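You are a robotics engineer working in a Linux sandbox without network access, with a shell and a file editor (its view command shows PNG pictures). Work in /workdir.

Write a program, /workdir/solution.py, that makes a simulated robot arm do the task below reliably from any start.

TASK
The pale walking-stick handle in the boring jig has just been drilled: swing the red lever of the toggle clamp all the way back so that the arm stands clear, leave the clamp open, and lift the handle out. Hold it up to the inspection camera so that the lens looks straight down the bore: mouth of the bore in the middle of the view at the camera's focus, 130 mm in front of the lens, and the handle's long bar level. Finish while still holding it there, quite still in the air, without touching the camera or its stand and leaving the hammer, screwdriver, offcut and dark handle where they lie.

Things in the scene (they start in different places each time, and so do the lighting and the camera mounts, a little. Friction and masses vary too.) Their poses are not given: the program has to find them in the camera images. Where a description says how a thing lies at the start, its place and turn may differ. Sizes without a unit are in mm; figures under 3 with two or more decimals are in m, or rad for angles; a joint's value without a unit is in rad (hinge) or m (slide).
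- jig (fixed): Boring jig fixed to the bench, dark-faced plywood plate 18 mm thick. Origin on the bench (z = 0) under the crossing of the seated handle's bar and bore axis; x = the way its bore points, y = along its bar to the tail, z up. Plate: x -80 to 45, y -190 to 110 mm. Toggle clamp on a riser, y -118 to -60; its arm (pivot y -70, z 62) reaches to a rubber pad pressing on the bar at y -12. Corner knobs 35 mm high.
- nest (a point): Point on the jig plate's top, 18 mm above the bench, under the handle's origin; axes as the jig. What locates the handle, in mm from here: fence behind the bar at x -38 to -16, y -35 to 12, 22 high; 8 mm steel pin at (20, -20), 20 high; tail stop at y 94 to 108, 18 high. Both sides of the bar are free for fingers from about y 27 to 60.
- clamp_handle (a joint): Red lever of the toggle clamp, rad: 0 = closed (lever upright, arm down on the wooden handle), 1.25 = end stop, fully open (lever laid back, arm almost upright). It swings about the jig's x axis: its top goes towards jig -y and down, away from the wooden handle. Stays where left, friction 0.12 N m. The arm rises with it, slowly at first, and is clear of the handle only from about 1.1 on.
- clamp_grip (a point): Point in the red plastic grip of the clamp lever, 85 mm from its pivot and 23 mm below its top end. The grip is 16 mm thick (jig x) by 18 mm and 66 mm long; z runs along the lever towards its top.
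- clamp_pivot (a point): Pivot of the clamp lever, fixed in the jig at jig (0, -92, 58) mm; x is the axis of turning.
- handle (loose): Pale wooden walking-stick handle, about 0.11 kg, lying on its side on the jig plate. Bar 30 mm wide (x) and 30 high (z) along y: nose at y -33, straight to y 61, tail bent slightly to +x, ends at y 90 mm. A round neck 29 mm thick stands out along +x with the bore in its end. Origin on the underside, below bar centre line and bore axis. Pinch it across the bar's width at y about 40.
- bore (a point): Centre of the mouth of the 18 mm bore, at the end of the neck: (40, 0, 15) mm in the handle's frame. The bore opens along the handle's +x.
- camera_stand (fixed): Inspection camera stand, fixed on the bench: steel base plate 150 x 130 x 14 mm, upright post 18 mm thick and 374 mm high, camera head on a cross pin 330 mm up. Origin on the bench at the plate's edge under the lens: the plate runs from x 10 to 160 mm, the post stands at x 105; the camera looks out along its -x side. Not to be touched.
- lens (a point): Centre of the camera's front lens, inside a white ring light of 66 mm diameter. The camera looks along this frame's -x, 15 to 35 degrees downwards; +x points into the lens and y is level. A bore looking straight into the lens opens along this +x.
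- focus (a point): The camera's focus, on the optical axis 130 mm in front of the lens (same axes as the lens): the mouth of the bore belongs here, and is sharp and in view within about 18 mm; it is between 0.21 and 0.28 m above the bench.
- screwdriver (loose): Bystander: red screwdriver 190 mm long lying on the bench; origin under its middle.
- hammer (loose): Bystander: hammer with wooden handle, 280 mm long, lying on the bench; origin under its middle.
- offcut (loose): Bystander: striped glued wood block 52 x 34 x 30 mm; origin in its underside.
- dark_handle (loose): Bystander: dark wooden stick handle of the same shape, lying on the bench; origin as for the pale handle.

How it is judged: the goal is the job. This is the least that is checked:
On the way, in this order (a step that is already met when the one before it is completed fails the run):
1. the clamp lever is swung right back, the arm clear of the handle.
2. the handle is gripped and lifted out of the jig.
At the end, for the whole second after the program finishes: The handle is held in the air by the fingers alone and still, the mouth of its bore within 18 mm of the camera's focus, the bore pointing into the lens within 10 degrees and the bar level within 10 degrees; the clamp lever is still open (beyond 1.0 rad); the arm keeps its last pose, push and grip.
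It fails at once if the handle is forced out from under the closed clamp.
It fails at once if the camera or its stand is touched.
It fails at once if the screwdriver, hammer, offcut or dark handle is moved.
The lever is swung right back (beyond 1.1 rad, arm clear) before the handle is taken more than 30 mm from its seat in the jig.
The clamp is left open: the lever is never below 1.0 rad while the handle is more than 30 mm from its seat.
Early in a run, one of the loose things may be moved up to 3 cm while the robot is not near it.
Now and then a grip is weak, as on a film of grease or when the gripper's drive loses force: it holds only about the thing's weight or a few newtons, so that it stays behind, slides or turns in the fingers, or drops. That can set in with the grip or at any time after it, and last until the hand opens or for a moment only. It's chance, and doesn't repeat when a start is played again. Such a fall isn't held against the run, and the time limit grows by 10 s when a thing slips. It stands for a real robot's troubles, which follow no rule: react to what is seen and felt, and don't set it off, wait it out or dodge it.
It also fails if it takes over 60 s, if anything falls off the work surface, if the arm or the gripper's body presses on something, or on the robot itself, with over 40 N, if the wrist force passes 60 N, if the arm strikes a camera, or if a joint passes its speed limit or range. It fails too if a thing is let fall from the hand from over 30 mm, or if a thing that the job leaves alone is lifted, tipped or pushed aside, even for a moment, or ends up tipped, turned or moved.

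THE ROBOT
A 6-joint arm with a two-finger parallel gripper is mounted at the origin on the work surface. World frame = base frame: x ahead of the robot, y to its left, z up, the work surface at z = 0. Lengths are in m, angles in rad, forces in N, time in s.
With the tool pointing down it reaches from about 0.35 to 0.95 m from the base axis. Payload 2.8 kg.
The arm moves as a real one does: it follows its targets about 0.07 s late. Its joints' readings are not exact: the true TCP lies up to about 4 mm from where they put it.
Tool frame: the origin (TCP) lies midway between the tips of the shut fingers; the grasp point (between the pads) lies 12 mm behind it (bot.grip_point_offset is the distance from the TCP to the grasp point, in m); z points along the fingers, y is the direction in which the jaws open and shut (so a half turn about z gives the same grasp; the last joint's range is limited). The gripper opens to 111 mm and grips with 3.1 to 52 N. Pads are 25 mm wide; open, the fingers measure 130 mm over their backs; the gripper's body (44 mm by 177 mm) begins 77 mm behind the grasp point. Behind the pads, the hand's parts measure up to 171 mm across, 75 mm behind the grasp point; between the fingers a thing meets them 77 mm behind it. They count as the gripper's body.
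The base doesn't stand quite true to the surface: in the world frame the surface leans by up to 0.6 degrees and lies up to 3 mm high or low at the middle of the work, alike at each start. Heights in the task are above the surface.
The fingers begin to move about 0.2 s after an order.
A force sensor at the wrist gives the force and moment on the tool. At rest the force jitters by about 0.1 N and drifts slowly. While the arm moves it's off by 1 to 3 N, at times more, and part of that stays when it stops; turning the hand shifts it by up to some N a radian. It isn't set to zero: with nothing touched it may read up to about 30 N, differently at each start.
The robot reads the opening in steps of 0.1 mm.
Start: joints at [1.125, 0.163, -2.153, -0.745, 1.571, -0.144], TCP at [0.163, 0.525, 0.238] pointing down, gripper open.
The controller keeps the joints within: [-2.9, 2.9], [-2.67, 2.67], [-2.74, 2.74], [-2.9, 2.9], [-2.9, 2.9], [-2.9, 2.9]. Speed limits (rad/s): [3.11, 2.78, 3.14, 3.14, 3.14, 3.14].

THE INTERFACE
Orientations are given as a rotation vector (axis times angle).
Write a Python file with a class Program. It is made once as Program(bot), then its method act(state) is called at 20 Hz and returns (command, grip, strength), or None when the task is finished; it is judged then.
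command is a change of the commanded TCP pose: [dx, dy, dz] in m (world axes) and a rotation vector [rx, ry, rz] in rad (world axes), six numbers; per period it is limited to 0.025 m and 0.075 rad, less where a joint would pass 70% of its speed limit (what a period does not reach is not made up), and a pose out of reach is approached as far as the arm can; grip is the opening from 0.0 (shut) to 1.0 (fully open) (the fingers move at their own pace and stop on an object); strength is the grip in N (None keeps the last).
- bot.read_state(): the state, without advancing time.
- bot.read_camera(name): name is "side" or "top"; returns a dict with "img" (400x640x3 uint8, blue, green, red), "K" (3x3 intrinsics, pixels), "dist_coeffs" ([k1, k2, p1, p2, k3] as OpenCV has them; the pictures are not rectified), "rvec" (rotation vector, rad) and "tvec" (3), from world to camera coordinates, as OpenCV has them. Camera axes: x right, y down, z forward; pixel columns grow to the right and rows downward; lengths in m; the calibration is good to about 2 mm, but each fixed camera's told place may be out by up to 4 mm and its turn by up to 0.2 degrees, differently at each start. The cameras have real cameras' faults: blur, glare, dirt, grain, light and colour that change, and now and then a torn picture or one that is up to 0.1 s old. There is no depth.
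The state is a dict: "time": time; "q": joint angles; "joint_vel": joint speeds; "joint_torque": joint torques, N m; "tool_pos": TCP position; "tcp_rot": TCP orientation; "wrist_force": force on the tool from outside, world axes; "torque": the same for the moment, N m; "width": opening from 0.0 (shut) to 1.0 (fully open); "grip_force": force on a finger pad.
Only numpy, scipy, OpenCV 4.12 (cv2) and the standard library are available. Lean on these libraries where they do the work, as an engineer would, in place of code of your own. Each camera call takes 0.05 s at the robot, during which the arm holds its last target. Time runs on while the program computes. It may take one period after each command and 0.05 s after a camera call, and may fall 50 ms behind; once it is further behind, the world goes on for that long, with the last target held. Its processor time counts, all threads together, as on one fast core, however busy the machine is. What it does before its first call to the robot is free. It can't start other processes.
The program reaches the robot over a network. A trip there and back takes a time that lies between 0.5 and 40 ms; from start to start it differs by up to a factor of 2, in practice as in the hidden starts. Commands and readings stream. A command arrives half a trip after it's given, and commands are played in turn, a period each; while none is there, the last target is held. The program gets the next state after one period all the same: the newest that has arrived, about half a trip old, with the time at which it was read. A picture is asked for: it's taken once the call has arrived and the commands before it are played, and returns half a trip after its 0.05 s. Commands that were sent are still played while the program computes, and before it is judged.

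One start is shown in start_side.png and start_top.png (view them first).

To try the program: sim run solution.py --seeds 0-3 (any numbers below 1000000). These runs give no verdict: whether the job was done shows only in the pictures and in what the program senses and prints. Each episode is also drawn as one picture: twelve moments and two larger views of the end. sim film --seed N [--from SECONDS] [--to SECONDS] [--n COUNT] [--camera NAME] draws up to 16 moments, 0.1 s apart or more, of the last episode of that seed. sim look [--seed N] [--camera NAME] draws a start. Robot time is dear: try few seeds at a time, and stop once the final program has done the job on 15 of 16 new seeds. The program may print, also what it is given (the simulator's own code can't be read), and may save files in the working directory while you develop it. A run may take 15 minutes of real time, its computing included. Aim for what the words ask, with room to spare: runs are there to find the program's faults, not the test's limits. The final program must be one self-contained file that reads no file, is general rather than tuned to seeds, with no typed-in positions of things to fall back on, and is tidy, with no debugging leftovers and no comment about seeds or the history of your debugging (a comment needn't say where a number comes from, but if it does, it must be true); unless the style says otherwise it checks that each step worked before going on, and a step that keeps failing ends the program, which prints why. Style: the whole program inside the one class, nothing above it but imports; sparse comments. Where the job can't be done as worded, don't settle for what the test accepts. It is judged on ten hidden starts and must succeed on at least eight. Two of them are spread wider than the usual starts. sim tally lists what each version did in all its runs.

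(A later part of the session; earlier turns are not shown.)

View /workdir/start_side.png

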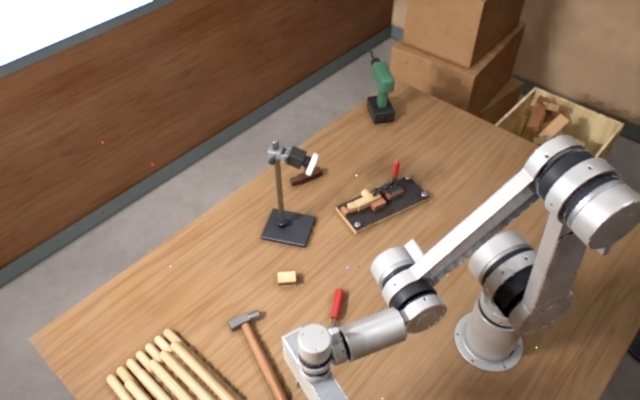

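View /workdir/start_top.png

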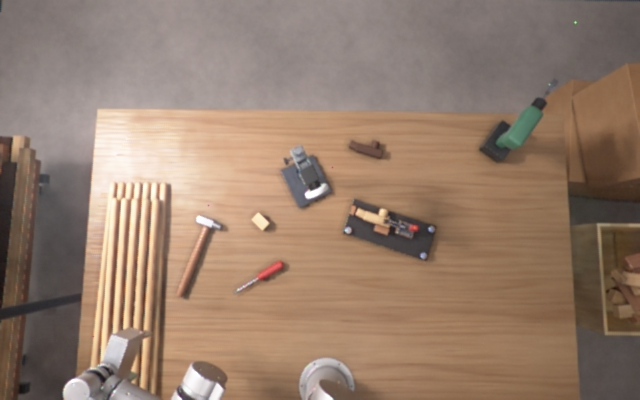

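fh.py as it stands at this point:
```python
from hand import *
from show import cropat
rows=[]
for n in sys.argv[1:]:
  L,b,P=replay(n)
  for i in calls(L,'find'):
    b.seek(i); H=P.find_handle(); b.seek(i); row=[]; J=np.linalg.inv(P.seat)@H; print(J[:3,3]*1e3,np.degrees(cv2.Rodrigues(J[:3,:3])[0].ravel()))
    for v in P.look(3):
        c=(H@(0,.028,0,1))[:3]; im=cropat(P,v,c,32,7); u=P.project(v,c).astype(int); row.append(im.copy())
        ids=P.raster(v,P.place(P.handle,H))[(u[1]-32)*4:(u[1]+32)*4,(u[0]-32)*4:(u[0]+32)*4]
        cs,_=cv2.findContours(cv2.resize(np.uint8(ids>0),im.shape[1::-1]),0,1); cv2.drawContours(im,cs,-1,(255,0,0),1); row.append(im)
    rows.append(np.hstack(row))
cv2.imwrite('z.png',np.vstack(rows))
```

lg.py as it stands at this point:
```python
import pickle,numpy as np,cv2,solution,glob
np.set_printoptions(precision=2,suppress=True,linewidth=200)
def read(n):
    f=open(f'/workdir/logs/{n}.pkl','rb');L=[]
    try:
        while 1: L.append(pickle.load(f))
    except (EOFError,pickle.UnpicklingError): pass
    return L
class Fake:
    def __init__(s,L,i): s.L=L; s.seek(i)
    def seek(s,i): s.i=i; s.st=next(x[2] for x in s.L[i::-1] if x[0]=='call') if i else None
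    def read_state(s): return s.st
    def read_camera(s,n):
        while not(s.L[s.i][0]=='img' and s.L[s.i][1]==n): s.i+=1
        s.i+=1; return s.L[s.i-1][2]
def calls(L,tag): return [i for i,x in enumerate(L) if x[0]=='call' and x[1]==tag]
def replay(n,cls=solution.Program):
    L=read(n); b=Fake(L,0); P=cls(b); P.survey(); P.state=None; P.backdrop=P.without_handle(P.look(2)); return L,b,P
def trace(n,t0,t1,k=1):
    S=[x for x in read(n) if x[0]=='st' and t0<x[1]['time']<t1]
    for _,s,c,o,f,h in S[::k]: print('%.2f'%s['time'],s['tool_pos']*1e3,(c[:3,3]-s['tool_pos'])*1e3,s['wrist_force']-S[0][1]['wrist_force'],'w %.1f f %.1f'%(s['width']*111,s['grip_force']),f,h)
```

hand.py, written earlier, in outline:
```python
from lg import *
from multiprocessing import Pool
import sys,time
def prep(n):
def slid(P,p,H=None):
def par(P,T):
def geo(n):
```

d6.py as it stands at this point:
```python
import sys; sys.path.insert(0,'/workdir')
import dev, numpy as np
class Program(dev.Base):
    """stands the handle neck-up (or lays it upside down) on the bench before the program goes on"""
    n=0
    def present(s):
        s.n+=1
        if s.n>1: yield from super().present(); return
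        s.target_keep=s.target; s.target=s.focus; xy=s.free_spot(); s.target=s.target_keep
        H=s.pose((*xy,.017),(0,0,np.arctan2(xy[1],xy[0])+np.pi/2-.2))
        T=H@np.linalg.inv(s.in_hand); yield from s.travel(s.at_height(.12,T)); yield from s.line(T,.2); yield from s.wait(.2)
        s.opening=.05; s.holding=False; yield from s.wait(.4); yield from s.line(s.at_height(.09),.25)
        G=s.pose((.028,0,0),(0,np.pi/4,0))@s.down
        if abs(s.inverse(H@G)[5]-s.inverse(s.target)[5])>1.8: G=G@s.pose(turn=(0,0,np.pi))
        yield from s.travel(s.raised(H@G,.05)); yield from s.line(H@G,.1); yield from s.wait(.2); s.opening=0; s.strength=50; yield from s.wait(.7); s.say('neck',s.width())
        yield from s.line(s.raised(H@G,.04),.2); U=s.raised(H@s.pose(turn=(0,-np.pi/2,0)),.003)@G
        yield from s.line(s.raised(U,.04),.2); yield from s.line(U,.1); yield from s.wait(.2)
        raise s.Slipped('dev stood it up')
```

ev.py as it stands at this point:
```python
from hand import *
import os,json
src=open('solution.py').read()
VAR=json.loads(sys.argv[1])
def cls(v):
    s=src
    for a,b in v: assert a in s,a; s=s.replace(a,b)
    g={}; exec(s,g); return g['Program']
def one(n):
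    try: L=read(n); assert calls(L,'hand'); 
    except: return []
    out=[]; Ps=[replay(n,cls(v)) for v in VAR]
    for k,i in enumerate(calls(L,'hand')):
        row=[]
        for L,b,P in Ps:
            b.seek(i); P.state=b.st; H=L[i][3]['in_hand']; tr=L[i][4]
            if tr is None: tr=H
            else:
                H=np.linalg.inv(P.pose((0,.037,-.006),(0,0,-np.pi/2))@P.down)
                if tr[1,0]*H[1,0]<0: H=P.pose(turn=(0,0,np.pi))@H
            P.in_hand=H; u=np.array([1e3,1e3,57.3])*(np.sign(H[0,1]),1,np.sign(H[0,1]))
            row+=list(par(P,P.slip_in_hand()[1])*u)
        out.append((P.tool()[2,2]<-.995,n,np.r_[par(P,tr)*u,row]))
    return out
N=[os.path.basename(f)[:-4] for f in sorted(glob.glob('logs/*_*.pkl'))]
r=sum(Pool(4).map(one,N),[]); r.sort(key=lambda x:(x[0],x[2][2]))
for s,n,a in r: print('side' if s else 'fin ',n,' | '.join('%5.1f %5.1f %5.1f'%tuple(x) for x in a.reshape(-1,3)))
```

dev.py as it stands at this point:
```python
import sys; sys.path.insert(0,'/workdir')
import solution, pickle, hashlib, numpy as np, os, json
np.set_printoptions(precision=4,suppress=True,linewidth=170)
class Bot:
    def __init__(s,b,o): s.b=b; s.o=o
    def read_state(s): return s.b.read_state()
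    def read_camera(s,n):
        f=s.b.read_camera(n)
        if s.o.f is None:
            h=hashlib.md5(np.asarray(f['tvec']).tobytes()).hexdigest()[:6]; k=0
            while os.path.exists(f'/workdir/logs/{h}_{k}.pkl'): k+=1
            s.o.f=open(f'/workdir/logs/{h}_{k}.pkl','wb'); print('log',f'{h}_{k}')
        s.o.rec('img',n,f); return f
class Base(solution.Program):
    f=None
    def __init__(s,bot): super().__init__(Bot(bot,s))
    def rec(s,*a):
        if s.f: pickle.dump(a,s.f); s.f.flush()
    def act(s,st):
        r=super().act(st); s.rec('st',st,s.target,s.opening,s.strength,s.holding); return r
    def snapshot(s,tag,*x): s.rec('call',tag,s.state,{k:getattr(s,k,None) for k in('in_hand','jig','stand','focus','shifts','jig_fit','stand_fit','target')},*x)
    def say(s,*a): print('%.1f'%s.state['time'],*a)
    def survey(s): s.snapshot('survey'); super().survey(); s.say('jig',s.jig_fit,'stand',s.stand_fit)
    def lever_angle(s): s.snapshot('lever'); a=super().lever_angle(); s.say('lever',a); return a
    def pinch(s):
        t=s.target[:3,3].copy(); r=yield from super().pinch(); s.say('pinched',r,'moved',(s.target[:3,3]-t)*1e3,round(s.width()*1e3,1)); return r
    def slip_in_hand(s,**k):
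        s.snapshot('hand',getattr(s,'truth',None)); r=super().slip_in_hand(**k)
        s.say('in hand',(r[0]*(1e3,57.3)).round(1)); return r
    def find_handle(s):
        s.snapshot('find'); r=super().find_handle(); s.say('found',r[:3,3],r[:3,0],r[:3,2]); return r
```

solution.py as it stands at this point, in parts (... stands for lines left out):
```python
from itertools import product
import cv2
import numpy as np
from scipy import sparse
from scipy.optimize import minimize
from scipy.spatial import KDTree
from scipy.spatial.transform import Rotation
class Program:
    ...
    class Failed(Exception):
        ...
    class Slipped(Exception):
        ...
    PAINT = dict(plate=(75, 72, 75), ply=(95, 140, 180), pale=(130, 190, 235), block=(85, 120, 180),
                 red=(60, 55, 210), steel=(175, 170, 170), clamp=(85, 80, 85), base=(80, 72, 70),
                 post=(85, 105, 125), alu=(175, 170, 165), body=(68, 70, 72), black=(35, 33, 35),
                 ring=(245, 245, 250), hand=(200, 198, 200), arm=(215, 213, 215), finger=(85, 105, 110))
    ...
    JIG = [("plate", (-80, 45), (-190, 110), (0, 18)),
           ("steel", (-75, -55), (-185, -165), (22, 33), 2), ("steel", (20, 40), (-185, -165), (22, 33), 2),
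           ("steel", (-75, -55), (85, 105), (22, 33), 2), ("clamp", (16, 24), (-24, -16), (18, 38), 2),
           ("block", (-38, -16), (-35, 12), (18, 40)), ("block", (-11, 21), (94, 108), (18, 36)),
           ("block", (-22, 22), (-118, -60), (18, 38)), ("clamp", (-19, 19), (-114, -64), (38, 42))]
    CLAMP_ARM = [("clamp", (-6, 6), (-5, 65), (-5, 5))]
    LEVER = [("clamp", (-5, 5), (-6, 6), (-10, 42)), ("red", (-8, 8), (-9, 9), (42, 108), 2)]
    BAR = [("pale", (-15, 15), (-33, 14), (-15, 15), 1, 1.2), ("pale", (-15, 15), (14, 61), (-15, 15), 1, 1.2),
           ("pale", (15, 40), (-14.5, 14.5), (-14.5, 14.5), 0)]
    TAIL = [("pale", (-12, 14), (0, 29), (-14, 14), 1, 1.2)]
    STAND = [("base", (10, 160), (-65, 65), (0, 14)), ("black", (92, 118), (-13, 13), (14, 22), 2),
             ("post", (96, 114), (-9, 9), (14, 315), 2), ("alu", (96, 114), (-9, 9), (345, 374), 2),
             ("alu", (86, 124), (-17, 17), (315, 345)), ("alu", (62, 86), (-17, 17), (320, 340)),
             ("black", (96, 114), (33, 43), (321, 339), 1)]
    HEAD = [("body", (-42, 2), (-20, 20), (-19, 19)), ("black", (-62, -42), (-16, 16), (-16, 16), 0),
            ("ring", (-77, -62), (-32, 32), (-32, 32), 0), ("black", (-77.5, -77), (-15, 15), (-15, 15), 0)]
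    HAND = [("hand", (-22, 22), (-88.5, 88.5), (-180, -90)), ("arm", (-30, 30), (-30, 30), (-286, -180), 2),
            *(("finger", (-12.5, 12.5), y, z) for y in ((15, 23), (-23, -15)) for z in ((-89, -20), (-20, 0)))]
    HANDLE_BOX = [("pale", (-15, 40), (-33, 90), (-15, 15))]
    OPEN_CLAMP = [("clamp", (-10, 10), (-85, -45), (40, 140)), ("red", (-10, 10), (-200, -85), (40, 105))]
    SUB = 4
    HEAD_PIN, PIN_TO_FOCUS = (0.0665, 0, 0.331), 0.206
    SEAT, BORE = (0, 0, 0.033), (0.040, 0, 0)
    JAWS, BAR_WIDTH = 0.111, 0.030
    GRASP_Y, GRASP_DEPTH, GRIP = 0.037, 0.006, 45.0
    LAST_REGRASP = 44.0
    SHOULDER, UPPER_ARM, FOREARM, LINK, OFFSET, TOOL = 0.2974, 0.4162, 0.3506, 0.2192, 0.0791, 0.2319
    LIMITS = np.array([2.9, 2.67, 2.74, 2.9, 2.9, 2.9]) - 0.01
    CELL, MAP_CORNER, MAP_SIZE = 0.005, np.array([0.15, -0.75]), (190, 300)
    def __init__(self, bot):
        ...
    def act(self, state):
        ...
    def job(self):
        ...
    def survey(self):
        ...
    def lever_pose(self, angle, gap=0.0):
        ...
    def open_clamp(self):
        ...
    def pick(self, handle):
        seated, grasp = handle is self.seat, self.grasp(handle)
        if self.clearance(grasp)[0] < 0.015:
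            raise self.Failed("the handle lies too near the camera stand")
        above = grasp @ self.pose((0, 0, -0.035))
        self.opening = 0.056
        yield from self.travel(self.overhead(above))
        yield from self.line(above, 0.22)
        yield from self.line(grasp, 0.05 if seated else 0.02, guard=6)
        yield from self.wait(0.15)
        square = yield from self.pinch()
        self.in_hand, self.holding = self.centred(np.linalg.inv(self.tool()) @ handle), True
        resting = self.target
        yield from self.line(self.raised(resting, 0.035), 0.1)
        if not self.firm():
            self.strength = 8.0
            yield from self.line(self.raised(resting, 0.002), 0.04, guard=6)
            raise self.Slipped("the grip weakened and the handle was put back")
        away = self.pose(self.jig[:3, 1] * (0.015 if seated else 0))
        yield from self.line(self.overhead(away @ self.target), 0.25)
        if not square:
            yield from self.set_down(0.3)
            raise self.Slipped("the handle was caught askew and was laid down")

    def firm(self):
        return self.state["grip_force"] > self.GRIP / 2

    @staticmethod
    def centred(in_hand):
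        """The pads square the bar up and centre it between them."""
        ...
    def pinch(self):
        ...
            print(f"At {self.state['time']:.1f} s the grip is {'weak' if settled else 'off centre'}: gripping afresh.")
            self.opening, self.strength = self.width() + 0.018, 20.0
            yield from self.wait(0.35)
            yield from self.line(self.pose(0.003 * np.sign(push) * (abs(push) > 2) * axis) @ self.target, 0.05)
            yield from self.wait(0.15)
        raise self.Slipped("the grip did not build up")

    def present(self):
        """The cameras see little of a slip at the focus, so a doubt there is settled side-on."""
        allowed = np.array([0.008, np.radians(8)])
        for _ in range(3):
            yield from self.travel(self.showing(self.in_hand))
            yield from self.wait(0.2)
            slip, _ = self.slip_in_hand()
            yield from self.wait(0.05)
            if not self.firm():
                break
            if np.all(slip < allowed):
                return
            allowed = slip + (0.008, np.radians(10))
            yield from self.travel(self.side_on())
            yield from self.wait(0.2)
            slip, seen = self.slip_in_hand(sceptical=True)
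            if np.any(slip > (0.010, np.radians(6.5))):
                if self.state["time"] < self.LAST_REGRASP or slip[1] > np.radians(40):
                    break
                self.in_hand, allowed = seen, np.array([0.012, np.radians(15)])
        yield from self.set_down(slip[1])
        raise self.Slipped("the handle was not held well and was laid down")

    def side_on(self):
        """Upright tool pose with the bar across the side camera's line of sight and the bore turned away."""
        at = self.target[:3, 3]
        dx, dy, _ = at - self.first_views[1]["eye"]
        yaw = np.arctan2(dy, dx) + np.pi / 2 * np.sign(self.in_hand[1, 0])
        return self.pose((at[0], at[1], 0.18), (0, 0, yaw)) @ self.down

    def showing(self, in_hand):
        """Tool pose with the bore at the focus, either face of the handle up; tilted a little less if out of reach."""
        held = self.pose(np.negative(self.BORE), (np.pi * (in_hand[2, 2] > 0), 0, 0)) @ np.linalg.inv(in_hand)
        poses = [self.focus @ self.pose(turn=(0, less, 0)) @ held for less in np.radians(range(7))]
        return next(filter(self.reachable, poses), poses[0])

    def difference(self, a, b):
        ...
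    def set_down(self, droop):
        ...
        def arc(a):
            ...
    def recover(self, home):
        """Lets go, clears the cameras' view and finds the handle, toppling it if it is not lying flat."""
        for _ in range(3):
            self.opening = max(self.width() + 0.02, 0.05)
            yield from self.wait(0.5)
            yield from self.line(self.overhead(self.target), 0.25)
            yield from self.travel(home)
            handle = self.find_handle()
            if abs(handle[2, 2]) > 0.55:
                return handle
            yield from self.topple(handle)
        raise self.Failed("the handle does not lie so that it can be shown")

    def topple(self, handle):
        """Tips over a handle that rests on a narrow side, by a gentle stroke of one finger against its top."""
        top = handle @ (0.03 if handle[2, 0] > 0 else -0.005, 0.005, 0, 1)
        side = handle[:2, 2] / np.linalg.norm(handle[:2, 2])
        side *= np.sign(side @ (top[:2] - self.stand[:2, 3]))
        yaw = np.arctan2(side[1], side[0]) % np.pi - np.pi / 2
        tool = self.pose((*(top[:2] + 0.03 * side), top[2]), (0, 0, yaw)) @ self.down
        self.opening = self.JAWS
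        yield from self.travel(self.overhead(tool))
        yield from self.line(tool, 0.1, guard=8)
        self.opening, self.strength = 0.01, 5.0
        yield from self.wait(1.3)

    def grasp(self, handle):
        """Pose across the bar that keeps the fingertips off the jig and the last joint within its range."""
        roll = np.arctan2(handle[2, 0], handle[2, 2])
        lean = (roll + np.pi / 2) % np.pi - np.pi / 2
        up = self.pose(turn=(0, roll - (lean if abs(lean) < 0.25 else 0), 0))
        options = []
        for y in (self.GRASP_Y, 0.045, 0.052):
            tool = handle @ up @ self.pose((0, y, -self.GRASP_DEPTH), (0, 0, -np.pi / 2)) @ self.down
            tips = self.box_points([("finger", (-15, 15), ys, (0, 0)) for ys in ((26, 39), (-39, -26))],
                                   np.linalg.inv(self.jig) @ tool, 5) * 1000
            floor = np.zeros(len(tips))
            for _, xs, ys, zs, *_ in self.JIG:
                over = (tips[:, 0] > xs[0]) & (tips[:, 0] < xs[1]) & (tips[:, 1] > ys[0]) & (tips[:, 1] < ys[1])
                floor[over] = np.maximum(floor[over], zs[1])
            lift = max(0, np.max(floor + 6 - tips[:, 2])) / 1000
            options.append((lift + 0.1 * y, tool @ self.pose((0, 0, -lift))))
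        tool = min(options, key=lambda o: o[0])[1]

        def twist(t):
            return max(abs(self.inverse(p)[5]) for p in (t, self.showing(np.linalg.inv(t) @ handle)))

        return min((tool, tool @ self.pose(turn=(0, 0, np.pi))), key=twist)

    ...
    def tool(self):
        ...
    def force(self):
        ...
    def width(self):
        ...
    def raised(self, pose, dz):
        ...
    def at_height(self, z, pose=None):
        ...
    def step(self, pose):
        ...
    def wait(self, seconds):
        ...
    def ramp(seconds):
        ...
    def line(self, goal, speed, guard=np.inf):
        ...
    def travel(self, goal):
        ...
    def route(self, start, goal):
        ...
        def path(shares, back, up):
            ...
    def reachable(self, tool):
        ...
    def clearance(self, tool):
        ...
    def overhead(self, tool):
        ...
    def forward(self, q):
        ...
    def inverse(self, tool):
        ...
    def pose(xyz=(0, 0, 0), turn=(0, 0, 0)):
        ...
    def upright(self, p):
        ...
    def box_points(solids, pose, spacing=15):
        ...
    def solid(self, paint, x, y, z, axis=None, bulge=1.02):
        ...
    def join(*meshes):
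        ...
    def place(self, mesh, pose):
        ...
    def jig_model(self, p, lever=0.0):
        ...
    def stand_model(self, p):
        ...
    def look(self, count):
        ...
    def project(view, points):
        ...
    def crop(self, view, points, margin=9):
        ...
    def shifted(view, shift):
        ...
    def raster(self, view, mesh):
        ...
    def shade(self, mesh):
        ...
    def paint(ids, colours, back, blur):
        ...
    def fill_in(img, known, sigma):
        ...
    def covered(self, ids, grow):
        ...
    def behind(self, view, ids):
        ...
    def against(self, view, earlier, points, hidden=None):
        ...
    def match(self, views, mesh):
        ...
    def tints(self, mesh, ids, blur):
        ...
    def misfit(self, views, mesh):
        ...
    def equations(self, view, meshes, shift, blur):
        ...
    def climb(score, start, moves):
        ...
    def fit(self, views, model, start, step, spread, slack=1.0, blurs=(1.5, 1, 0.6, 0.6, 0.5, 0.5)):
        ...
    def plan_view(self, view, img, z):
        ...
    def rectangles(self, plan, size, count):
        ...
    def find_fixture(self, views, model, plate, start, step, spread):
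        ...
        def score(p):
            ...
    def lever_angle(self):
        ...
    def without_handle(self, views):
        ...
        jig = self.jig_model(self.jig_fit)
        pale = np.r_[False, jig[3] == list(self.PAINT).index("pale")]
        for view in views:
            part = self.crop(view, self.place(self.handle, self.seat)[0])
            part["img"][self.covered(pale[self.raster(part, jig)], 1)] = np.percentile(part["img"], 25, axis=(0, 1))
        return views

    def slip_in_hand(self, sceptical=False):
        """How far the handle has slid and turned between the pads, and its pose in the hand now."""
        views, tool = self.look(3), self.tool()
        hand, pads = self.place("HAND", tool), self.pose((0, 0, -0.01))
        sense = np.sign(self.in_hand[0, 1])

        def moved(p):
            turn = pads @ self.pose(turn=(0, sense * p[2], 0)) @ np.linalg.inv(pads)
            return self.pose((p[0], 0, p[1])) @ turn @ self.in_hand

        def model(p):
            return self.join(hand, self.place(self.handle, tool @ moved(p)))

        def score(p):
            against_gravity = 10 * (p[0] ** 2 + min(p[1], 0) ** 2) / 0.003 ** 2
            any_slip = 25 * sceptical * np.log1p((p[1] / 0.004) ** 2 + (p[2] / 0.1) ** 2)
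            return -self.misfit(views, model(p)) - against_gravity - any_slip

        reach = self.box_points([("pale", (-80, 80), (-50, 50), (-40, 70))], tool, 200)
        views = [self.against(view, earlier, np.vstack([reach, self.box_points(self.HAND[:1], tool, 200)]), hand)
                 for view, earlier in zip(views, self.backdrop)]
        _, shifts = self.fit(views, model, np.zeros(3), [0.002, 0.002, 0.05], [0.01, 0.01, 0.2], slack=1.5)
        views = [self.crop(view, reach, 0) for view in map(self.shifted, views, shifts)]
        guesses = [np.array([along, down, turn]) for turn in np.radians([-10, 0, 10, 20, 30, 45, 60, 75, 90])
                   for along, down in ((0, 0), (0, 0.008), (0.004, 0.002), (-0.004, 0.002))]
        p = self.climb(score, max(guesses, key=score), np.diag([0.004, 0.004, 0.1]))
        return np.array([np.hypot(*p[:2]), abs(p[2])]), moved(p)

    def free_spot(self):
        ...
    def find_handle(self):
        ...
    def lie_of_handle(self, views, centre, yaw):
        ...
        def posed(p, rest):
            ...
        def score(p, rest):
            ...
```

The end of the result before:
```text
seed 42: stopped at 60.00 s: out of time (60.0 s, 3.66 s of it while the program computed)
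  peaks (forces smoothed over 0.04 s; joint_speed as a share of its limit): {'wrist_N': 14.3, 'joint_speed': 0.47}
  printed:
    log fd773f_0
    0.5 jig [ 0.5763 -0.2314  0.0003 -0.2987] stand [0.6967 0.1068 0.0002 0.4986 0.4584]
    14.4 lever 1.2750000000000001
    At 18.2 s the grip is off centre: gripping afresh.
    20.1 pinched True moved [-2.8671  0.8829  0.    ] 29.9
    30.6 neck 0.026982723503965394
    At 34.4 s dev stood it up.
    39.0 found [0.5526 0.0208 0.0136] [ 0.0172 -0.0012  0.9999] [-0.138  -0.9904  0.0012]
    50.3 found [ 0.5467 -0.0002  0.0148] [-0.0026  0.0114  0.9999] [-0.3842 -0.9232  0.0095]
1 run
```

```bash
cd /workdir; python3 fh.py fd773f_0; python3 -c "
from lg import *
trace('fd773f_0',42,47.5,3)"; sim film --seed 42 --from 44 --to 47.5 --n 12 --camera side
```

View /workdir/z.png

```text
[-96.91 234.02 -19.68] [ 76.33 -63.86  75.31]
[-96.35 212.22 -18.42] [ 64.65 -71.64  65.76]
42.03 [545.35  71.53 199.7 ] [ -1.23 -54.67  -8.05] [0. 0. 0.] w 111.0 f 0.0 50 False
42.18 [548.9   21.45 196.23] [ -4.82 -26.41  -6.01] [-1.9   1.69 -0.8 ] w 111.0 f 0.0 50 False
42.33 [548.34  -3.19 194.03] [-4.35 -5.07 -4.03] [-0.06  1.32 -0.42] w 111.0 f 0.0 50 False
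42.48 [546.02  -6.95 191.98] [-2.03 -1.31 -2.03] [-0.74  2.06 -1.38] w 111.0 f 0.0 50 False
42.63 [545.03  -6.79 191.14] [-1.04 -1.46 -2.96] [-0.63  1.95 -0.86] w 111.0 f 0.0 50 False
42.78 [544.95  -6.78 190.28] [-0.96 -1.47 -9.43] [-1.05  2.16 -1.07] w 111.0 f 0.0 50 False
42.93 [544.83  -7.61 183.33] [ -0.84  -0.65 -15.33] [ 0.12  1.81 -0.51] w 111.0 f 0.0 50 False
43.08 [544.3   -7.87 169.4 ] [ -0.31  -0.38 -15.98] [-1.32  2.76 -1.24] w 111.0 f 0.0 50 False
43.23 [543.93  -7.85 153.88] [  0.06  -0.41 -15.1 ] [-0.57  1.46 -0.53] w 111.0 f 0.0 50 False
43.38 [543.89  -7.84 139.18] [  0.1   -0.41 -15.03] [-0.35  1.52  0.19] w 111.0 f 0.0 50 False
43.53 [543.88  -7.84 124.6 ] [  0.11  -0.41 -15.09] [-0.05  1.95  0.07] w 111.0 f 0.0 50 False
43.68 [543.85  -7.84 109.97] [  0.14  -0.42 -15.09] [-2.09  1.17 -2.04] w 111.0 f 0.0 50 False
43.83 [543.82  -7.83  95.33] [  0.17  -0.42 -15.09] [-0.29  2.55 -1.04] w 111.0 f 0.0 50 False
43.98 [543.79  -7.83  80.69] [  0.2   -0.43 -15.05] [-1.    0.82 -0.27] w 111.0 f 0.0 50 False
44.13 [543.73  -7.82  66.06] [  0.26  -0.44 -13.27] [-0.71  0.89 -0.27] w 111.0 f 0.0 50 False
44.28 [543.08  -7.71  52.39] [ 0.91 -0.54 -6.92] [-0.35  2.28 -0.91] w 111.0 f 0.0 50 False
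44.43 [542.26  -7.58  44.15] [ 1.73 -0.68 -0.45] [-0.81  2.28 -0.65] w 111.0 f 0.0 50 False
44.58 [542.67  -7.65  43.25] [ 1.32 -0.61  0.4 ] [-0.76  1.81 -0.53] w 111.0 f 0.0 5.0 False
44.73 [542.71  -7.81  43.31] [ 1.28 -0.45  0.34] [-0.68  1.61 -0.43] w 111.0 f 0.0 5.0 False
44.88 [542.71  -7.82  43.32] [ 1.28 -0.43  0.34] [-0.62  1.92 -0.57] w 102.5 f 0.0 5.0 False
45.03 [542.71  -7.82  43.31] [ 1.28 -0.43  0.34] [-0.7   1.97 -0.48] w 84.5 f 0.0 5.0 False
45.18 [542.7   -7.83  43.31] [ 1.29 -0.43  0.35] [-0.66  1.73 -0.43] w 66.1 f 0.1 5.0 False
45.33 [543.68  -7.97  43.78] [ 0.31 -0.28 -0.13] [-0.69  2.15 -0.61] w 47.6 f 0.1 5.0 False
45.48 [543.88  -8.04  43.88] [ 0.11 -0.21 -0.23] [-1.09  1.08 -0.35] w 29.3 f 4.6 5.0 False
45.63 [543.88  -8.02  43.88] [ 0.11 -0.24 -0.22] [-0.74  2.13 -1.32] w 29.1 f 5.0 5.0 False
45.78 [543.89  -8.02  43.88] [ 0.11 -0.24 -0.23] [-0.79  2.05 -1.23] w 29.1 f 5.0 5.0 False
45.93 [543.88  -8.02  43.88] [ 0.11 -0.23 -0.23] [-0.75  1.99 -1.22] w 29.1 f 5.0 5.0 False
46.08 [543.89  -8.02  43.88] [ 0.1  -0.23 -0.23] [-0.64  1.82 -1.34] w 29.3 f 1.7 5.0 False
46.23 [543.9   -8.02  43.89] [ 0.1  -0.23 -0.24] [-0.72  1.87 -0.58] w 43.4 f 0.0 5.0 False
46.38 [543.89  -8.02  43.89] [ 0.1  -0.23  0.38] [-0.66  1.76 -0.5 ] w 49.7 f 0.0 5.0 False
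46.53 [543.95  -8.03  44.02] [ 0.04 -0.22  8.45] [-1.26  1.58 -0.93] w 50.0 f 0.0 5.0 False
46.68 [544.12  -8.06  50.34] [-0.13 -0.19 25.76] [-0.83  1.98 -2.14] w 50.0 f 0.0 5.0 False
46.83 [544.2   -8.08  72.75] [-0.21 -0.18 37.98] [-1.08  1.79 -1.2 ] w 50.0 f 0.0 5.0 False
46.98 [544.56  -8.13 108.53] [-0.57 -0.13 38.17] [-0.86  2.09 -1.87] w 50.0 f 0.0 5.0 False
47.13 [545.64  -8.3  147.18] [-1.65  0.05 27.91] [-0.94  2.24 -1.23] w 50.0 f 0.0 5.0 False
47.28 [546.33  -8.42 178.47] [-2.34  0.16  9.57] [-1.13  1.63 -0.79] w 50.0 f 0.0 5.0 False
47.43 [546.3   -8.4  193.06] [-2.31  0.15 -3.06] [-0.19  1.9  -0.18] w 50.0 f 0.0 5.0 False
picture: /workdir/pics/part_2_42.png
```

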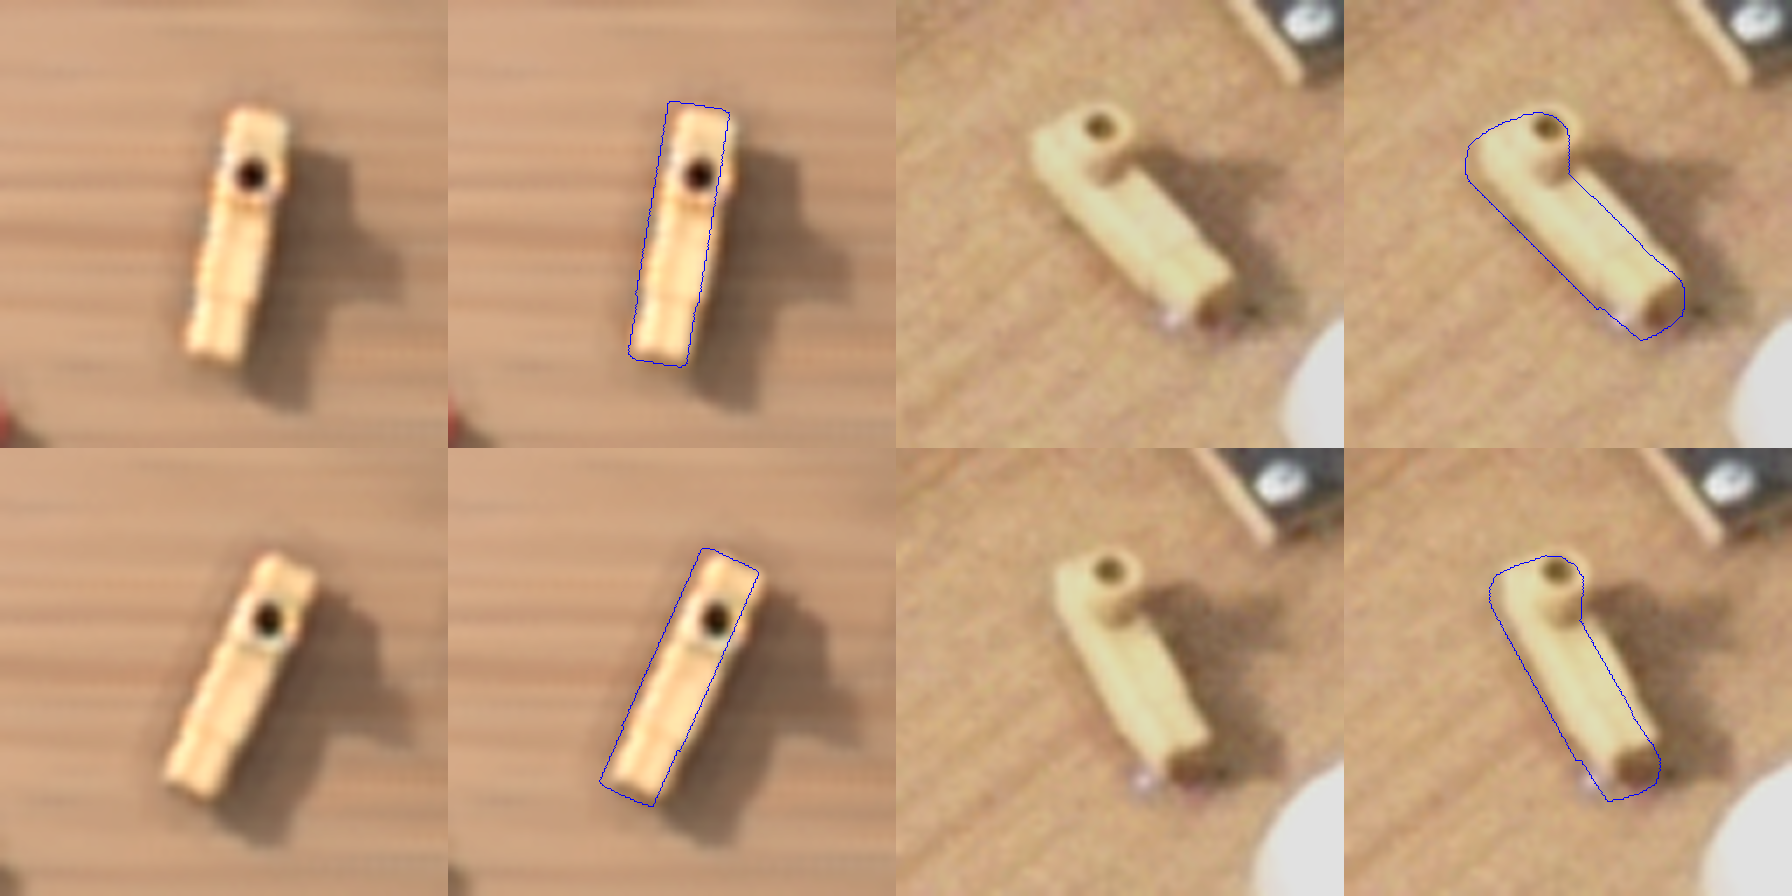

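```bash
cd /workdir; export OMP_NUM_THREADS=1 OPENBLAS_NUM_THREADS=1; python3 - <<'E'
s=open('solution.py').read()
def rep(a,b):
    global s
    assert s.count(a)==1,a
    s=s.replace(a,b)
def between(a,b,new):
    global s
    i=s.index(a); j=s.index(b,i) if b else len(s); s=s[:i]+new+s[j:]
between("    def topple(","    def grasp(",'''    def lay_flat(self, handle):
        """Picks up a handle whose neck points up or down, and leans it past its tipping point on free bench."""
        neck_up = handle[2, 0] > 0
        at, jaws = ((0.023, 0, 0, 1), handle[:2, 1]) if neck_up else ((0.003, self.GRASP_Y, 0, 1), handle[:2, 2])
        tool = self.pose((handle @ at)[:3], (0, 0, np.arctan2(jaws[1], jaws[0]) % np.pi - np.pi / 2)) @ self.down
        yield from self.descend(tool, 0.02)
        self.opening, self.strength = 0.0, 30.0
        yield from self.wait(0.9)
        self.in_hand, self.holding = np.linalg.inv(self.tool()) @ handle, True
        yield from self.line(self.overhead(self.target), 0.2)
        spot, ends = self.free_spot(), []
        for turn, lean in product((-np.pi / 2, np.pi / 2), np.radians((-55, 55) if neck_up else (-38, 38))):
            roll = self.pose(turn=(0, lean - np.sign(handle[2, 0]) * np.pi / 2, 0))
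            height = 0.006 - self.place(self.handle, roll)[0][..., 2].min()
            lying = self.pose((*spot, height), (0, 0, np.arctan2(spot[1], spot[0]) + turn)) @ roll
            ends.append(lying @ self.pose((0, -0.028, 0)) @ np.linalg.inv(self.in_hand))
        end = max(ends, key=lambda t: (self.reachable(t), self.clearance(t).min() - 0.01 * abs(self.inverse(t)[5])))
        yield from self.travel(self.raised(end, 0.1))
        yield from self.line(self.raised(end, 0.015), 0.15)
        yield from self.line(end, 0.02, guard=5)
        self.holding = False

''')
rep("yield from self.topple(handle)","yield from self.lay_flat(handle)")
rep("toppling it if it is not lying flat","laying it flat if need be")
between("        if self.clearance(grasp)[0] < 0.015:","        square = ","        yield from self.descend(grasp, 0.05 if seated else 0.02)\n")
rep("    def firm(self):",'''    def descend(self, grasp, speed):
        if self.clearance(grasp)[0] < 0.015:
            raise self.Failed("the handle lies too near the camera stand")
        above = grasp @ self.pose((0, 0, -0.035))
        self.opening = 0.056
        yield from self.travel(self.overhead(above))
        yield from self.line(above, 0.22)
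        yield from self.line(grasp, speed, guard=6)
        yield from self.wait(0.15)

    def firm(self):''')
open('solution.py','w').write(s)
s=open('d6.py').read()
s=s.replace("U=s.raised(H@s.pose(turn=(0,-np.pi/2,0)),.003)@G","U=s.raised(H@s.pose(turn=(0,-np.pi/2,0)),.003)@G")
open('d6.py','w').write(s)
E
sim run d6.py --seeds 42 | grep -v drawn
```

```text
seed 42: ran (57.1 s, 3.09 s of it while the program computed)
  peaks (forces smoothed over 0.04 s; joint_speed as a share of its limit): {'wrist_N': 23.35, 'joint_speed': 0.47}
  printed:
    log fd773f_1
    0.5 jig [ 0.5763 -0.2314  0.0003 -0.2987] stand [0.6967 0.1068 0.0002 0.4986 0.4584]
    14.4 lever 1.225
    At 18.2 s the grip is off centre: gripping afresh.
    At 20.1 s the grip is weak: gripping afresh.
    21.9 pinched True moved [-5.7343  1.7659  0.    ] 29.9
    32.4 neck 0.026982723503965394
    At 36.3 s dev stood it up.
    40.8 found [0.5548 0.0222 0.0142] [0.0943 0.9955 0.0082] [ 0.0114 -0.0093  0.9999]
    At 49.0 s the grip is weak: gripping afresh.
    50.8 pinched True moved [0. 0. 0.] 29.9
    55.1 in hand [7.8 6.7]
1 run
```

```bash
cd /workdir; export OMP_NUM_THREADS=1 OPENBLAS_NUM_THREADS=1; sim run d6.py --seeds 46 | grep -v drawn; cat > acc.py <<'E'
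from hand import *
import os
def one(n):
    L=read(n); C=calls(L,'hand')
    if not C or L[C[-1]][4] is not None and abs(L[C[-1]][4][2,1])>.05: return
    L,b,P=replay(n); i=C[-1]; b.seek(i); P.state=b.st; P.in_hand=L[i][3]['in_hand']; of=P.fit; got={}
    def f(*a,**k): got['r']=of(*a,**k); return got['r']
    P.fit=f; P.slip_in_hand(); p,sh=got['r']; tool=P.tool(); sg=np.sign(P.in_hand[0,1])
    bore=(tool@P.pose((p[0],0,p[1]))@P.in_hand@(.04,0,0,1))[:3]
    uv=[P.project(v,bore)+d for v,d in zip(P.first_views,sh)]
    X=cv2.triangulatePoints(*[v['P'] for v in P.first_views],*[u[:,None] for u in uv]).ravel(); X=X[:3]/X[3]
    F=np.linalg.inv(L[i][3]['focus']); e=(F@np.r_[X,1])[:3]*1e3; e0=(F@tool@P.in_hand@(.04,0,0,1))[:3]*1e3
    return n,e,np.linalg.norm(e),e0,sh.ravel(),p*(1e3*sg,1e3,57.3)
for r in Pool(4).map(one,[os.path.basename(f)[:-4] for f in sorted(glob.glob('logs/*_*.pkl'))]):
    if r: print(r[0],r[1].round(1),'%.1f'%r[2],*[x.round(1) for x in r[3:]])
E
python3 acc.py
```

```text
seed 46: ran (53.16 s, 2.78 s of it while the program computed)
  peaks (forces smoothed over 0.04 s; joint_speed as a share of its limit): {'wrist_N': 39.79, 'joint_speed': 0.46}
  printed:
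    log 5dfeb7_0
    0.5 jig [ 0.5676 -0.2664 -0.0002 -0.0754] stand [0.6634 0.1367 0.0001 0.2057 0.5245]
    14.3 lever 1.125
    At 18.2 s the grip is off centre: gripping afresh.
    20.0 pinched True moved [-2.9915  0.2261  0.    ] 29.9
    30.4 neck 0.026982723503965394
    At 34.2 s dev stood it up.
    38.7 found [0.4715 0.0219 0.0141] [0.1854 0.9827 0.0001] [ 0.0029 -0.0005 -1.    ]
    46.7 pinched True moved [0. 0. 0.] 29.9
    51.2 in hand [4.9 7.9]
1 run
183df6_0 [ 1.4 -3.4  3.2] 4.9 [0.6 0.9 0.5] [-0.3  0.5 -0.5 -0.3] [-5.7  0.2 -2.5]
183df6_1 [ 1.3 -0.5  6.9] 7.1 [1.2 0.1 0.8] [-0.5  0.8 -0.3 -0.1] [-2.6 -2.8  2.7]
46a2bb_1 [-0.6  0.2  2.2] 2.3 [1.7 1.2 0.2] [-0.5  1.1  0.6  0.8] [-3.1 -0.6  1.9]
5795ec_0 [1.4 4.1 4.7] 6.5 [ 0.3  1.1 -0.2] [-0.6  0.3 -0.3 -0.6] [ 1.3 -0.8  3.7]
5dfeb7_0 [ 1.6 -0.3  5.8] 6.0 [ 1.  -0.8  0.1] [-0.9  0.6 -0.6  0.3] [ 2.6 -3.6 -2.5]
6df7c8_0 [-0.6  1.4  8.2] 8.3 [-1.3  0.6 -0.2] [-2.   0.8 -0.3 -0.5] [-4.4  0.   0.5]
b19fbb_0 [-1.6 -0.6  5.1] 5.4 [ 1.5 -0.5  0.7] [-1.3  1.4  0.6  0.7] [-2.7  0.5 -1.5]
b6d585_0 [2.7 2.6 4.9] 6.2 [-0.4  1.2 -0.3] [-1.  -0.2 -1.8 -0.6] [-2.3 -2.1  5.2]
b6d585_1 [3.7 0.7 5.2] 6.4 [1.  0.1 0.7] [-0.9 -0.2 -1.7 -0.4] [-3.  -2.5  3.7]
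bc8b86_0 [-1.9  1.   0.6] 2.2 [0.4 0.8 1.9] [-1.5  0.6 -0.7  1.4] [-3.9  1.6  0.1]
bfaa37_1 [ 1.6 -1.   5.4] 5.7 [ 1.5 -1.   0.7] [-1.5  0.6  0.2 -0.1] [-3.3  1.2  1.9]
c0e3fa_1 [ 1.5 -0.2  6.1] 6.3 [0.5 0.3 1.2] [-1.8 -0.1 -0.9  0.2] [-4.7 -1.3  0.4]
c2ad07_0 [ 1.1  0.2 10.1] 10.2 [1.2 0.3 0.9] [-2.1  0.7 -0.6  0.1] [-5.  -3.   0.3]
c2ad07_1 [ 1.  -0.2  5.8] 5.8 [1.2 0.3 0.9] [-2.1  0.2 -0.4  0.3] [-5.1  0.   0.9]
fd773f_1 [3.3 4.  6.9] 8.6 [1.6 0.6 0.8] [-0.3 -0.2  0.1 -0.8] [ 2.8 -2.7  1.1]
```

```bash
cd /workdir; export OMP_NUM_THREADS=1 OPENBLAS_NUM_THREADS=1; python3 - <<'E'
s=open('acc.py').read()
s=s.replace("    X=cv2.tri","""    sf=P.stand_fit; head=lambda q:P.place(P.join(*[P.solid(*x) for x in P.STAND[3:]],P.place('HEAD',P.pose(P.HEAD_PIN,(0,-q[0],0)))),P.upright(sf))
    q,hs=of(P.first_views,head,sf[4:],[.03],[.3],slack=3); uv=[u-d for u,d in zip(uv,hs)]
    L[i][3]['focus']=P.stand@P.pose(P.HEAD_PIN,(0,-q[0],0))@P.pose((-.206,0,0)); sh=hs; p=np.r_[0,0,q[0]-sf[4]]
    X=cv2.tri""")
open('acc2.py','w').write(s)
E
python3 acc2.py; python3 -c "
from lg import *
trace('5dfeb7_0',28.5,35,4)"
```

```text
183df6_0 [ 0.3 -3.5 14.2] 14.6 [ 0.6  0.4 13.7] [ 0.1  0.1 -0.2 -0.8] [-0.   0.   2.9]
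183df6_1 [ 0.6  0.3 16.9] 16.9 [ 1.5  0.4 12.9] [ 0.1  0.1 -0.2 -0.8] [-0.   0.   2.9]
46a2bb_1 [-0.5  0.3  0.4] 0.7 [ 1.7  1.2 -2.1] [-0.2 -0.3  0.1  0.1] [-0.   0.  -0.7]
5795ec_0 [0.8 3.  4.2] 5.3 [-0.   1.3  2.4] [-0.6  0.1  0.1 -0.3] [-0.   0.   0.4]
5dfeb7_0 [ 1.5 -0.1  8. ] 8.2 [ 1.  -0.8  3. ] [ 0.1  0.1  0.  -0.2] [0.  0.  0.8]
6df7c8_0 [-1.1  1.1 13.5] 13.6 [-1.4  0.7  7. ] [-0.2 -0.  -0.1 -0.4] [-0.   0.   1.6]
b19fbb_0 [-1.7 -0.8  5.7] 6.0 [ 1.5 -0.5  2.4] [-0.2  0.   0.1 -0.1] [0.  0.  0.3]
b6d585_0 [2.6 2.5 5.6] 6.6 [-0.7  1.5  1.9] [-0.2  0.1  0.1 -0.1] [0.  0.  0.3]
b6d585_1 [3.7 0.1 5.9] 6.9 [ 0.8 -0.1  2.9] [-0.2  0.1  0.1 -0.1] [0.  0.  0.3]
bc8b86_0 [-2.   0.5  0.7] 2.2 [-0.   0.6  0.5] [-0.1 -0.3 -0.1  0.3] [ 0.  0. -1.]
bfaa37_1 [ 0.6 -1.2 10.8] 10.9 [ 1.6 -1.   8.7] [-0.1  0.1 -0.1 -0.6] [-0.   0.   2.3]
c0e3fa_1 [ 0.8 -0.3 10.1] 10.1 [0.6 0.3 6. ] [-0.3 -0.5  0.  -0.3] [-0.   0.   1.3]
c2ad07_0 [ 0.6 -0.6 11. ] 11.0 [1.2 0.3 4.7] [-0.6 -0.1  0.1 -0.4] [-0.   0.   1.1]
c2ad07_1 [ 0.3 -1.1  6.6] 6.7 [1.2 0.3 4.7] [-0.6 -0.1  0.1 -0.4] [-0.   0.   1.1]
fd773f_1 [2.6 4.  7.6] 8.9 [1.6 0.6 3.2] [ 0.1  0.1 -0.1 -0.5] [-0.   0.   0.7]
28.52 [529.11  32.52  66.8 ] [ 1.2  -0.02 -1.5 ] [0. 0. 0.] w 50.0 f 0.0 45.0 False
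28.73 [528.79  32.38  64.23] [ 1.51  0.11 -9.33] [-0.33 -0.2  -0.98] w 50.0 f 0.0 45.0 False
28.93 [529.66  32.55  51.12] [  0.64  -0.06 -13.62] [-0.25 -0.1   0.15] w 50.0 f 0.0 45.0 False
29.12 [529.68  32.55  32.31] [ 0.62 -0.06 -9.75] [ 0.37 -0.27 -0.35] w 50.0 f 0.0 45.0 False
29.32 [529.58  32.53  19.34] [ 0.72 -0.04 -2.11] [ 0.12 -0.43 -0.35] w 50.0 f 0.0 45.0 False
29.52 [530.42  32.56  17.4 ] [-0.11 -0.07 -0.4 ] [ 0.43  0.16 -0.41] w 50.0 f 0.0 45.0 False
29.73 [530.45  33.27  17.44] [-0.15 -0.78 -0.44] [ 0.31  0.07 -0.23] w 50.0 f 0.0 50 False
29.93 [530.44  33.31  17.44] [-0.14 -0.81 -0.44] [ 0.29 -0.13 -0.39] w 49.5 f 0.0 50 False
30.12 [530.45  33.31  17.44] [-0.14 -0.81 -0.44] [ 0.73  0.14 -0.54] w 28.6 f 0.1 50 False
30.32 [530.44  33.31  17.44] [-0.14 -0.82 -0.44] [ 0.19  0.38 -0.04] w 27.0 f 49.8 50 False
30.52 [530.44  33.31  17.44] [-0.14 -0.82  8.84] [ 0.01  0.25 -0.1 ] w 27.0 f 49.8 50 False
30.73 [531.18  33.47  30.31] [-0.88 -0.98 22.4 ] [-0.24 -0.36 -2.71] w 27.0 f 49.9 50 False
30.93 [536.03  34.44  60.44] [-5.73 -1.96 -3.43] [ 1.12  0.45 -1.3 ] w 27.0 f 49.9 50 False
31.12 [532.61  34.01  60.54] [-2.43 -2.13 -2.84] [ 0.62 -0.09 -1.24] w 27.0 f 49.9 50 False
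31.32 [528.1   36.08  55.56] [ 1.61 -6.64  4.88] [-0.11  0.43 -2.74] w 27.0 f 49.9 50 False
31.52 [526.4   33.52  56.57] [ 2.66 -7.47  7.69] [-0.07  0.92 -1.43] w 27.0 f 49.9 50 False
31.73 [526.19  29.9   61.3 ] [ 2.21 -7.29  6.84] [-0.82 -0.31 -2.18] w 27.0 f 49.9 50 False
31.93 [525.6   26.62  65.14] [ 2.13 -7.44  6.88] [ 0.08 -1.12 -1.96] w 27.0 f 49.9 50 False
32.12 [525.06  23.33  69.1 ] [ 2.01 -7.6   6.79] [-0.96  0.25 -2.58] w 27.0 f 49.9 50 False
32.33 [524.89  19.89  73.43] [ 1.52 -7.59  6.34] [-1.02 -0.05  0.27] w 27.0 f 49.9 50 False
32.52 [526.13  15.88  79.08] [-0.38 -7.01  4.56] [-0.04  0.32 -1.61] w 27.0 f 49.9 50 False
32.73 [521.98  13.55  80.99] [ 3.22 -7.5   5.82] [ 1.51 -0.08 -2.17] w 27.0 f 49.9 50 False
32.92 [520.27  10.9   83.03] [ 4.74 -5.86  4.92] [ 0.58  0.48 -0.96] w 27.0 f 49.9 50 False
33.12 [522.12   8.83  85.51] [ 2.88 -3.83  2.24] [-0.1   0.22 -1.04] w 27.0 f 49.9 50 False
33.33 [524.17   6.91  87.4 ] [ 0.83 -1.91 -5.52] [ 0.22 -0.28 -1.63] w 27.0 f 49.9 50 False
33.52 [526.08   5.25  82.86] [ -1.08  -0.25 -17.15] [ 0.91 -0.12 -0.48] w 27.0 f 49.9 50 False
33.73 [524.42   5.75  61.03] [ 0.58 -0.75 -9.41] [ 0.67  0.83 -1.61] w 27.0 f 49.9 50 False
33.92 [524.38   6.25  48.79] [ 0.62 -1.25 -0.75] [-2.16 -0.23  8.65] w 27.0 f 49.8 50 False
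34.12 [525.63   5.91  49.01] [-0.63 -0.91 -1.01] [-2.24  0.88  9.33] w 27.0 f 49.8 50 False
34.33 [525.64   5.91  49.01] [-0.64 -0.91 -1.01] [-2.35  0.94  9.27] w 27.0 f 49.8 50 False
34.52 [525.59   5.85  48.93] [-0.59 -0.85 -0.93] [ 0.33 -0.19  0.4 ] w 31.1 f 0.0 50 False
34.73 [525.42   5.67  48.71] [-0.42 -0.67 -0.6 ] [0.33 0.02 0.02] w 49.0 f 0.0 50 False
34.92 [525.29   5.51  48.52] [-0.29 -0.51  8.04] [0.46 0.18 0.2 ] w 50.0 f 0.0 50 False
```

```bash
cd /workdir; export OMP_NUM_THREADS=1 OPENBLAS_NUM_THREADS=1; python3 - <<'E'
from lg import *
S=[x for x in read('5dfeb7_0') if x[0]=='st']; F=np.array([x[1]['wrist_force'] for x in S]); d=np.linalg.norm(F[6:]-F[:-6],axis=1); print([(round(S[i+6][1]['time'],2),round(d[i])) for i in np.flatnonzero(d>12)])
s=open('solution.py').read()
def rep(a,b):
    global s
    assert s.count(a)==1,a
    s=s.replace(a,b)
def between(a,b,new):
    global s
    i=s.index(a); j=s.index(b,i) if b else len(s); s=s[:i]+new+s[j:]
between("    def present(","    def side_on",'''    def present(self):
        """The cameras see little of a slip at the focus, so a doubt there is settled side-on."""
        allowed, aim = np.array([0.008, np.radians(8)]), self.focus
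        for _ in range(5):
            yield from self.travel(self.showing(self.in_hand, aim))
            yield from self.wait(0.2)
            slip, _, bore = self.look_at_hand()
            yield from self.wait(0.05)
            if not self.firm():
                break
            miss, trimmed = self.focus[:3, 3] - bore, aim is not self.focus
            if np.all(slip < allowed) and np.linalg.norm(miss) < (0.010 if trimmed else 0.004):
                print(f"Holding the handle, its bore seen {1000 * np.linalg.norm(miss):.0f} mm from the focus.")
                return
            aim = self.pose(np.clip(aim[:3, 3] - self.focus[:3, 3] + 0.75 * miss, -0.008, 0.008)) @ self.focus
            if np.all(slip < allowed):
                continue
            allowed = np.maximum(allowed, slip + (0.008, np.radians(10)))
            yield from self.travel(self.side_on())
            yield from self.wait(0.2)
            slip, seen, _ = self.look_at_hand(sceptical=True)
            if np.any(slip > (0.010, np.radians(6.5))):
                if self.state["time"] < self.LAST_REGRASP or slip[1] > np.radians(40):
                    break
                self.in_hand, allowed, aim = seen, np.array([0.012, np.radians(15)]), self.focus
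        yield from self.set_down(slip[1])
        raise self.Slipped("the handle was not held well and was laid down")

''')
rep("def showing(self, in_hand):","def showing(self, in_hand, aim):")
rep("poses = [self.focus @ self.pose(turn","poses = [aim @ self.pose(turn")
rep('"""Tool pose with the bore at the focus,','"""Tool pose with the bore at aim,')
rep("self.showing(np.linalg.inv(t) @ handle)","self.showing(np.linalg.inv(t) @ handle, self.focus)")
rep("def slip_in_hand(","def look_at_hand(")
rep('"""How far the handle has slid and turned between the pads, and its pose in the hand now."""','"""The handle\'s slide and turn between the pads, its pose in the hand, and where the bore is seen."""')
rep("""        _, shifts = self.fit(views, model, np.zeros(3), [0.002, 0.002, 0.05], [0.01, 0.01, 0.2], slack=1.5)
""","""        p, shifts = self.fit(views, model, np.zeros(3), [0.002, 0.002, 0.05], [0.01, 0.01, 0.2], slack=1.5)
        bore = (tool @ moved(p * (1, 1, 0)) @ self.pose(self.BORE))[:3, 3]
        pixels = [(self.project(view, bore) + shift)[:, None] for view, shift in zip(views, shifts)]
        bore = cv2.triangulatePoints(*(view["P"] for view in views), *pixels).ravel()
""")
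rep("abs(p[2])]), moved(p)","abs(p[2])]), moved(p), bore[:3] / bore[3]")
open('solution.py','w').write(s)
for f in('dev.py','ev.py','ih.py'):
    t=open(f).read().replace('slip_in_hand','look_at_hand').replace("(r[0]*(1e3,57.3)).round(1))","(r[0]*(1e3,57.3)).round(1),((r[2]-s.focus[:3,3])*1e3).round(1))"); open(f,'w').write(t)
E
sim run d6.py --seeds 42 | grep -v drawn
```

```text
[(10.77, 13), (10.82, 14), (10.87, 14), (11.07, 15), (11.12, 16), (11.17, 15), (18.52, 15), (18.57, 13), (18.62, 13), (18.68, 13), (24.88, 39), (24.93, 43), (24.98, 36), (25.02, 30), (25.07, 22), (25.12, 22), (25.38, 35), (25.43, 33), (25.48, 33), (25.52, 32), (25.57, 33), (25.62, 32), (33.98, 13), (34.02, 13)]
seed 42: stopped at 60.00 s: out of time (60.0 s, 3.57 s of it while the program computed)
  peaks (forces smoothed over 0.04 s; joint_speed as a share of its limit): {'wrist_N': 14.29, 'joint_speed': 0.47}
  printed:
    log fd773f_2
    0.5 jig [ 0.5763 -0.2314  0.0003 -0.2987] stand [0.6967 0.1068 0.0002 0.4986 0.4584]
    14.4 lever 1.225
    At 18.2 s the grip is off centre: gripping afresh.
    20.1 pinched True moved [-2.8671  0.8829  0.    ] 29.9
    30.6 neck 0.026982723503965394
    At 34.4 s dev stood it up.
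    39.0 found [0.5515 0.0208 0.0135] [0.0231 0.0081 0.9997] [-0.1437 -0.9896  0.0113]
    58.9 found [0.5267 0.0299 0.0151] [-0.042   0.9991 -0.0013] [-0.0006 -0.0013 -1.    ]
1 run
```

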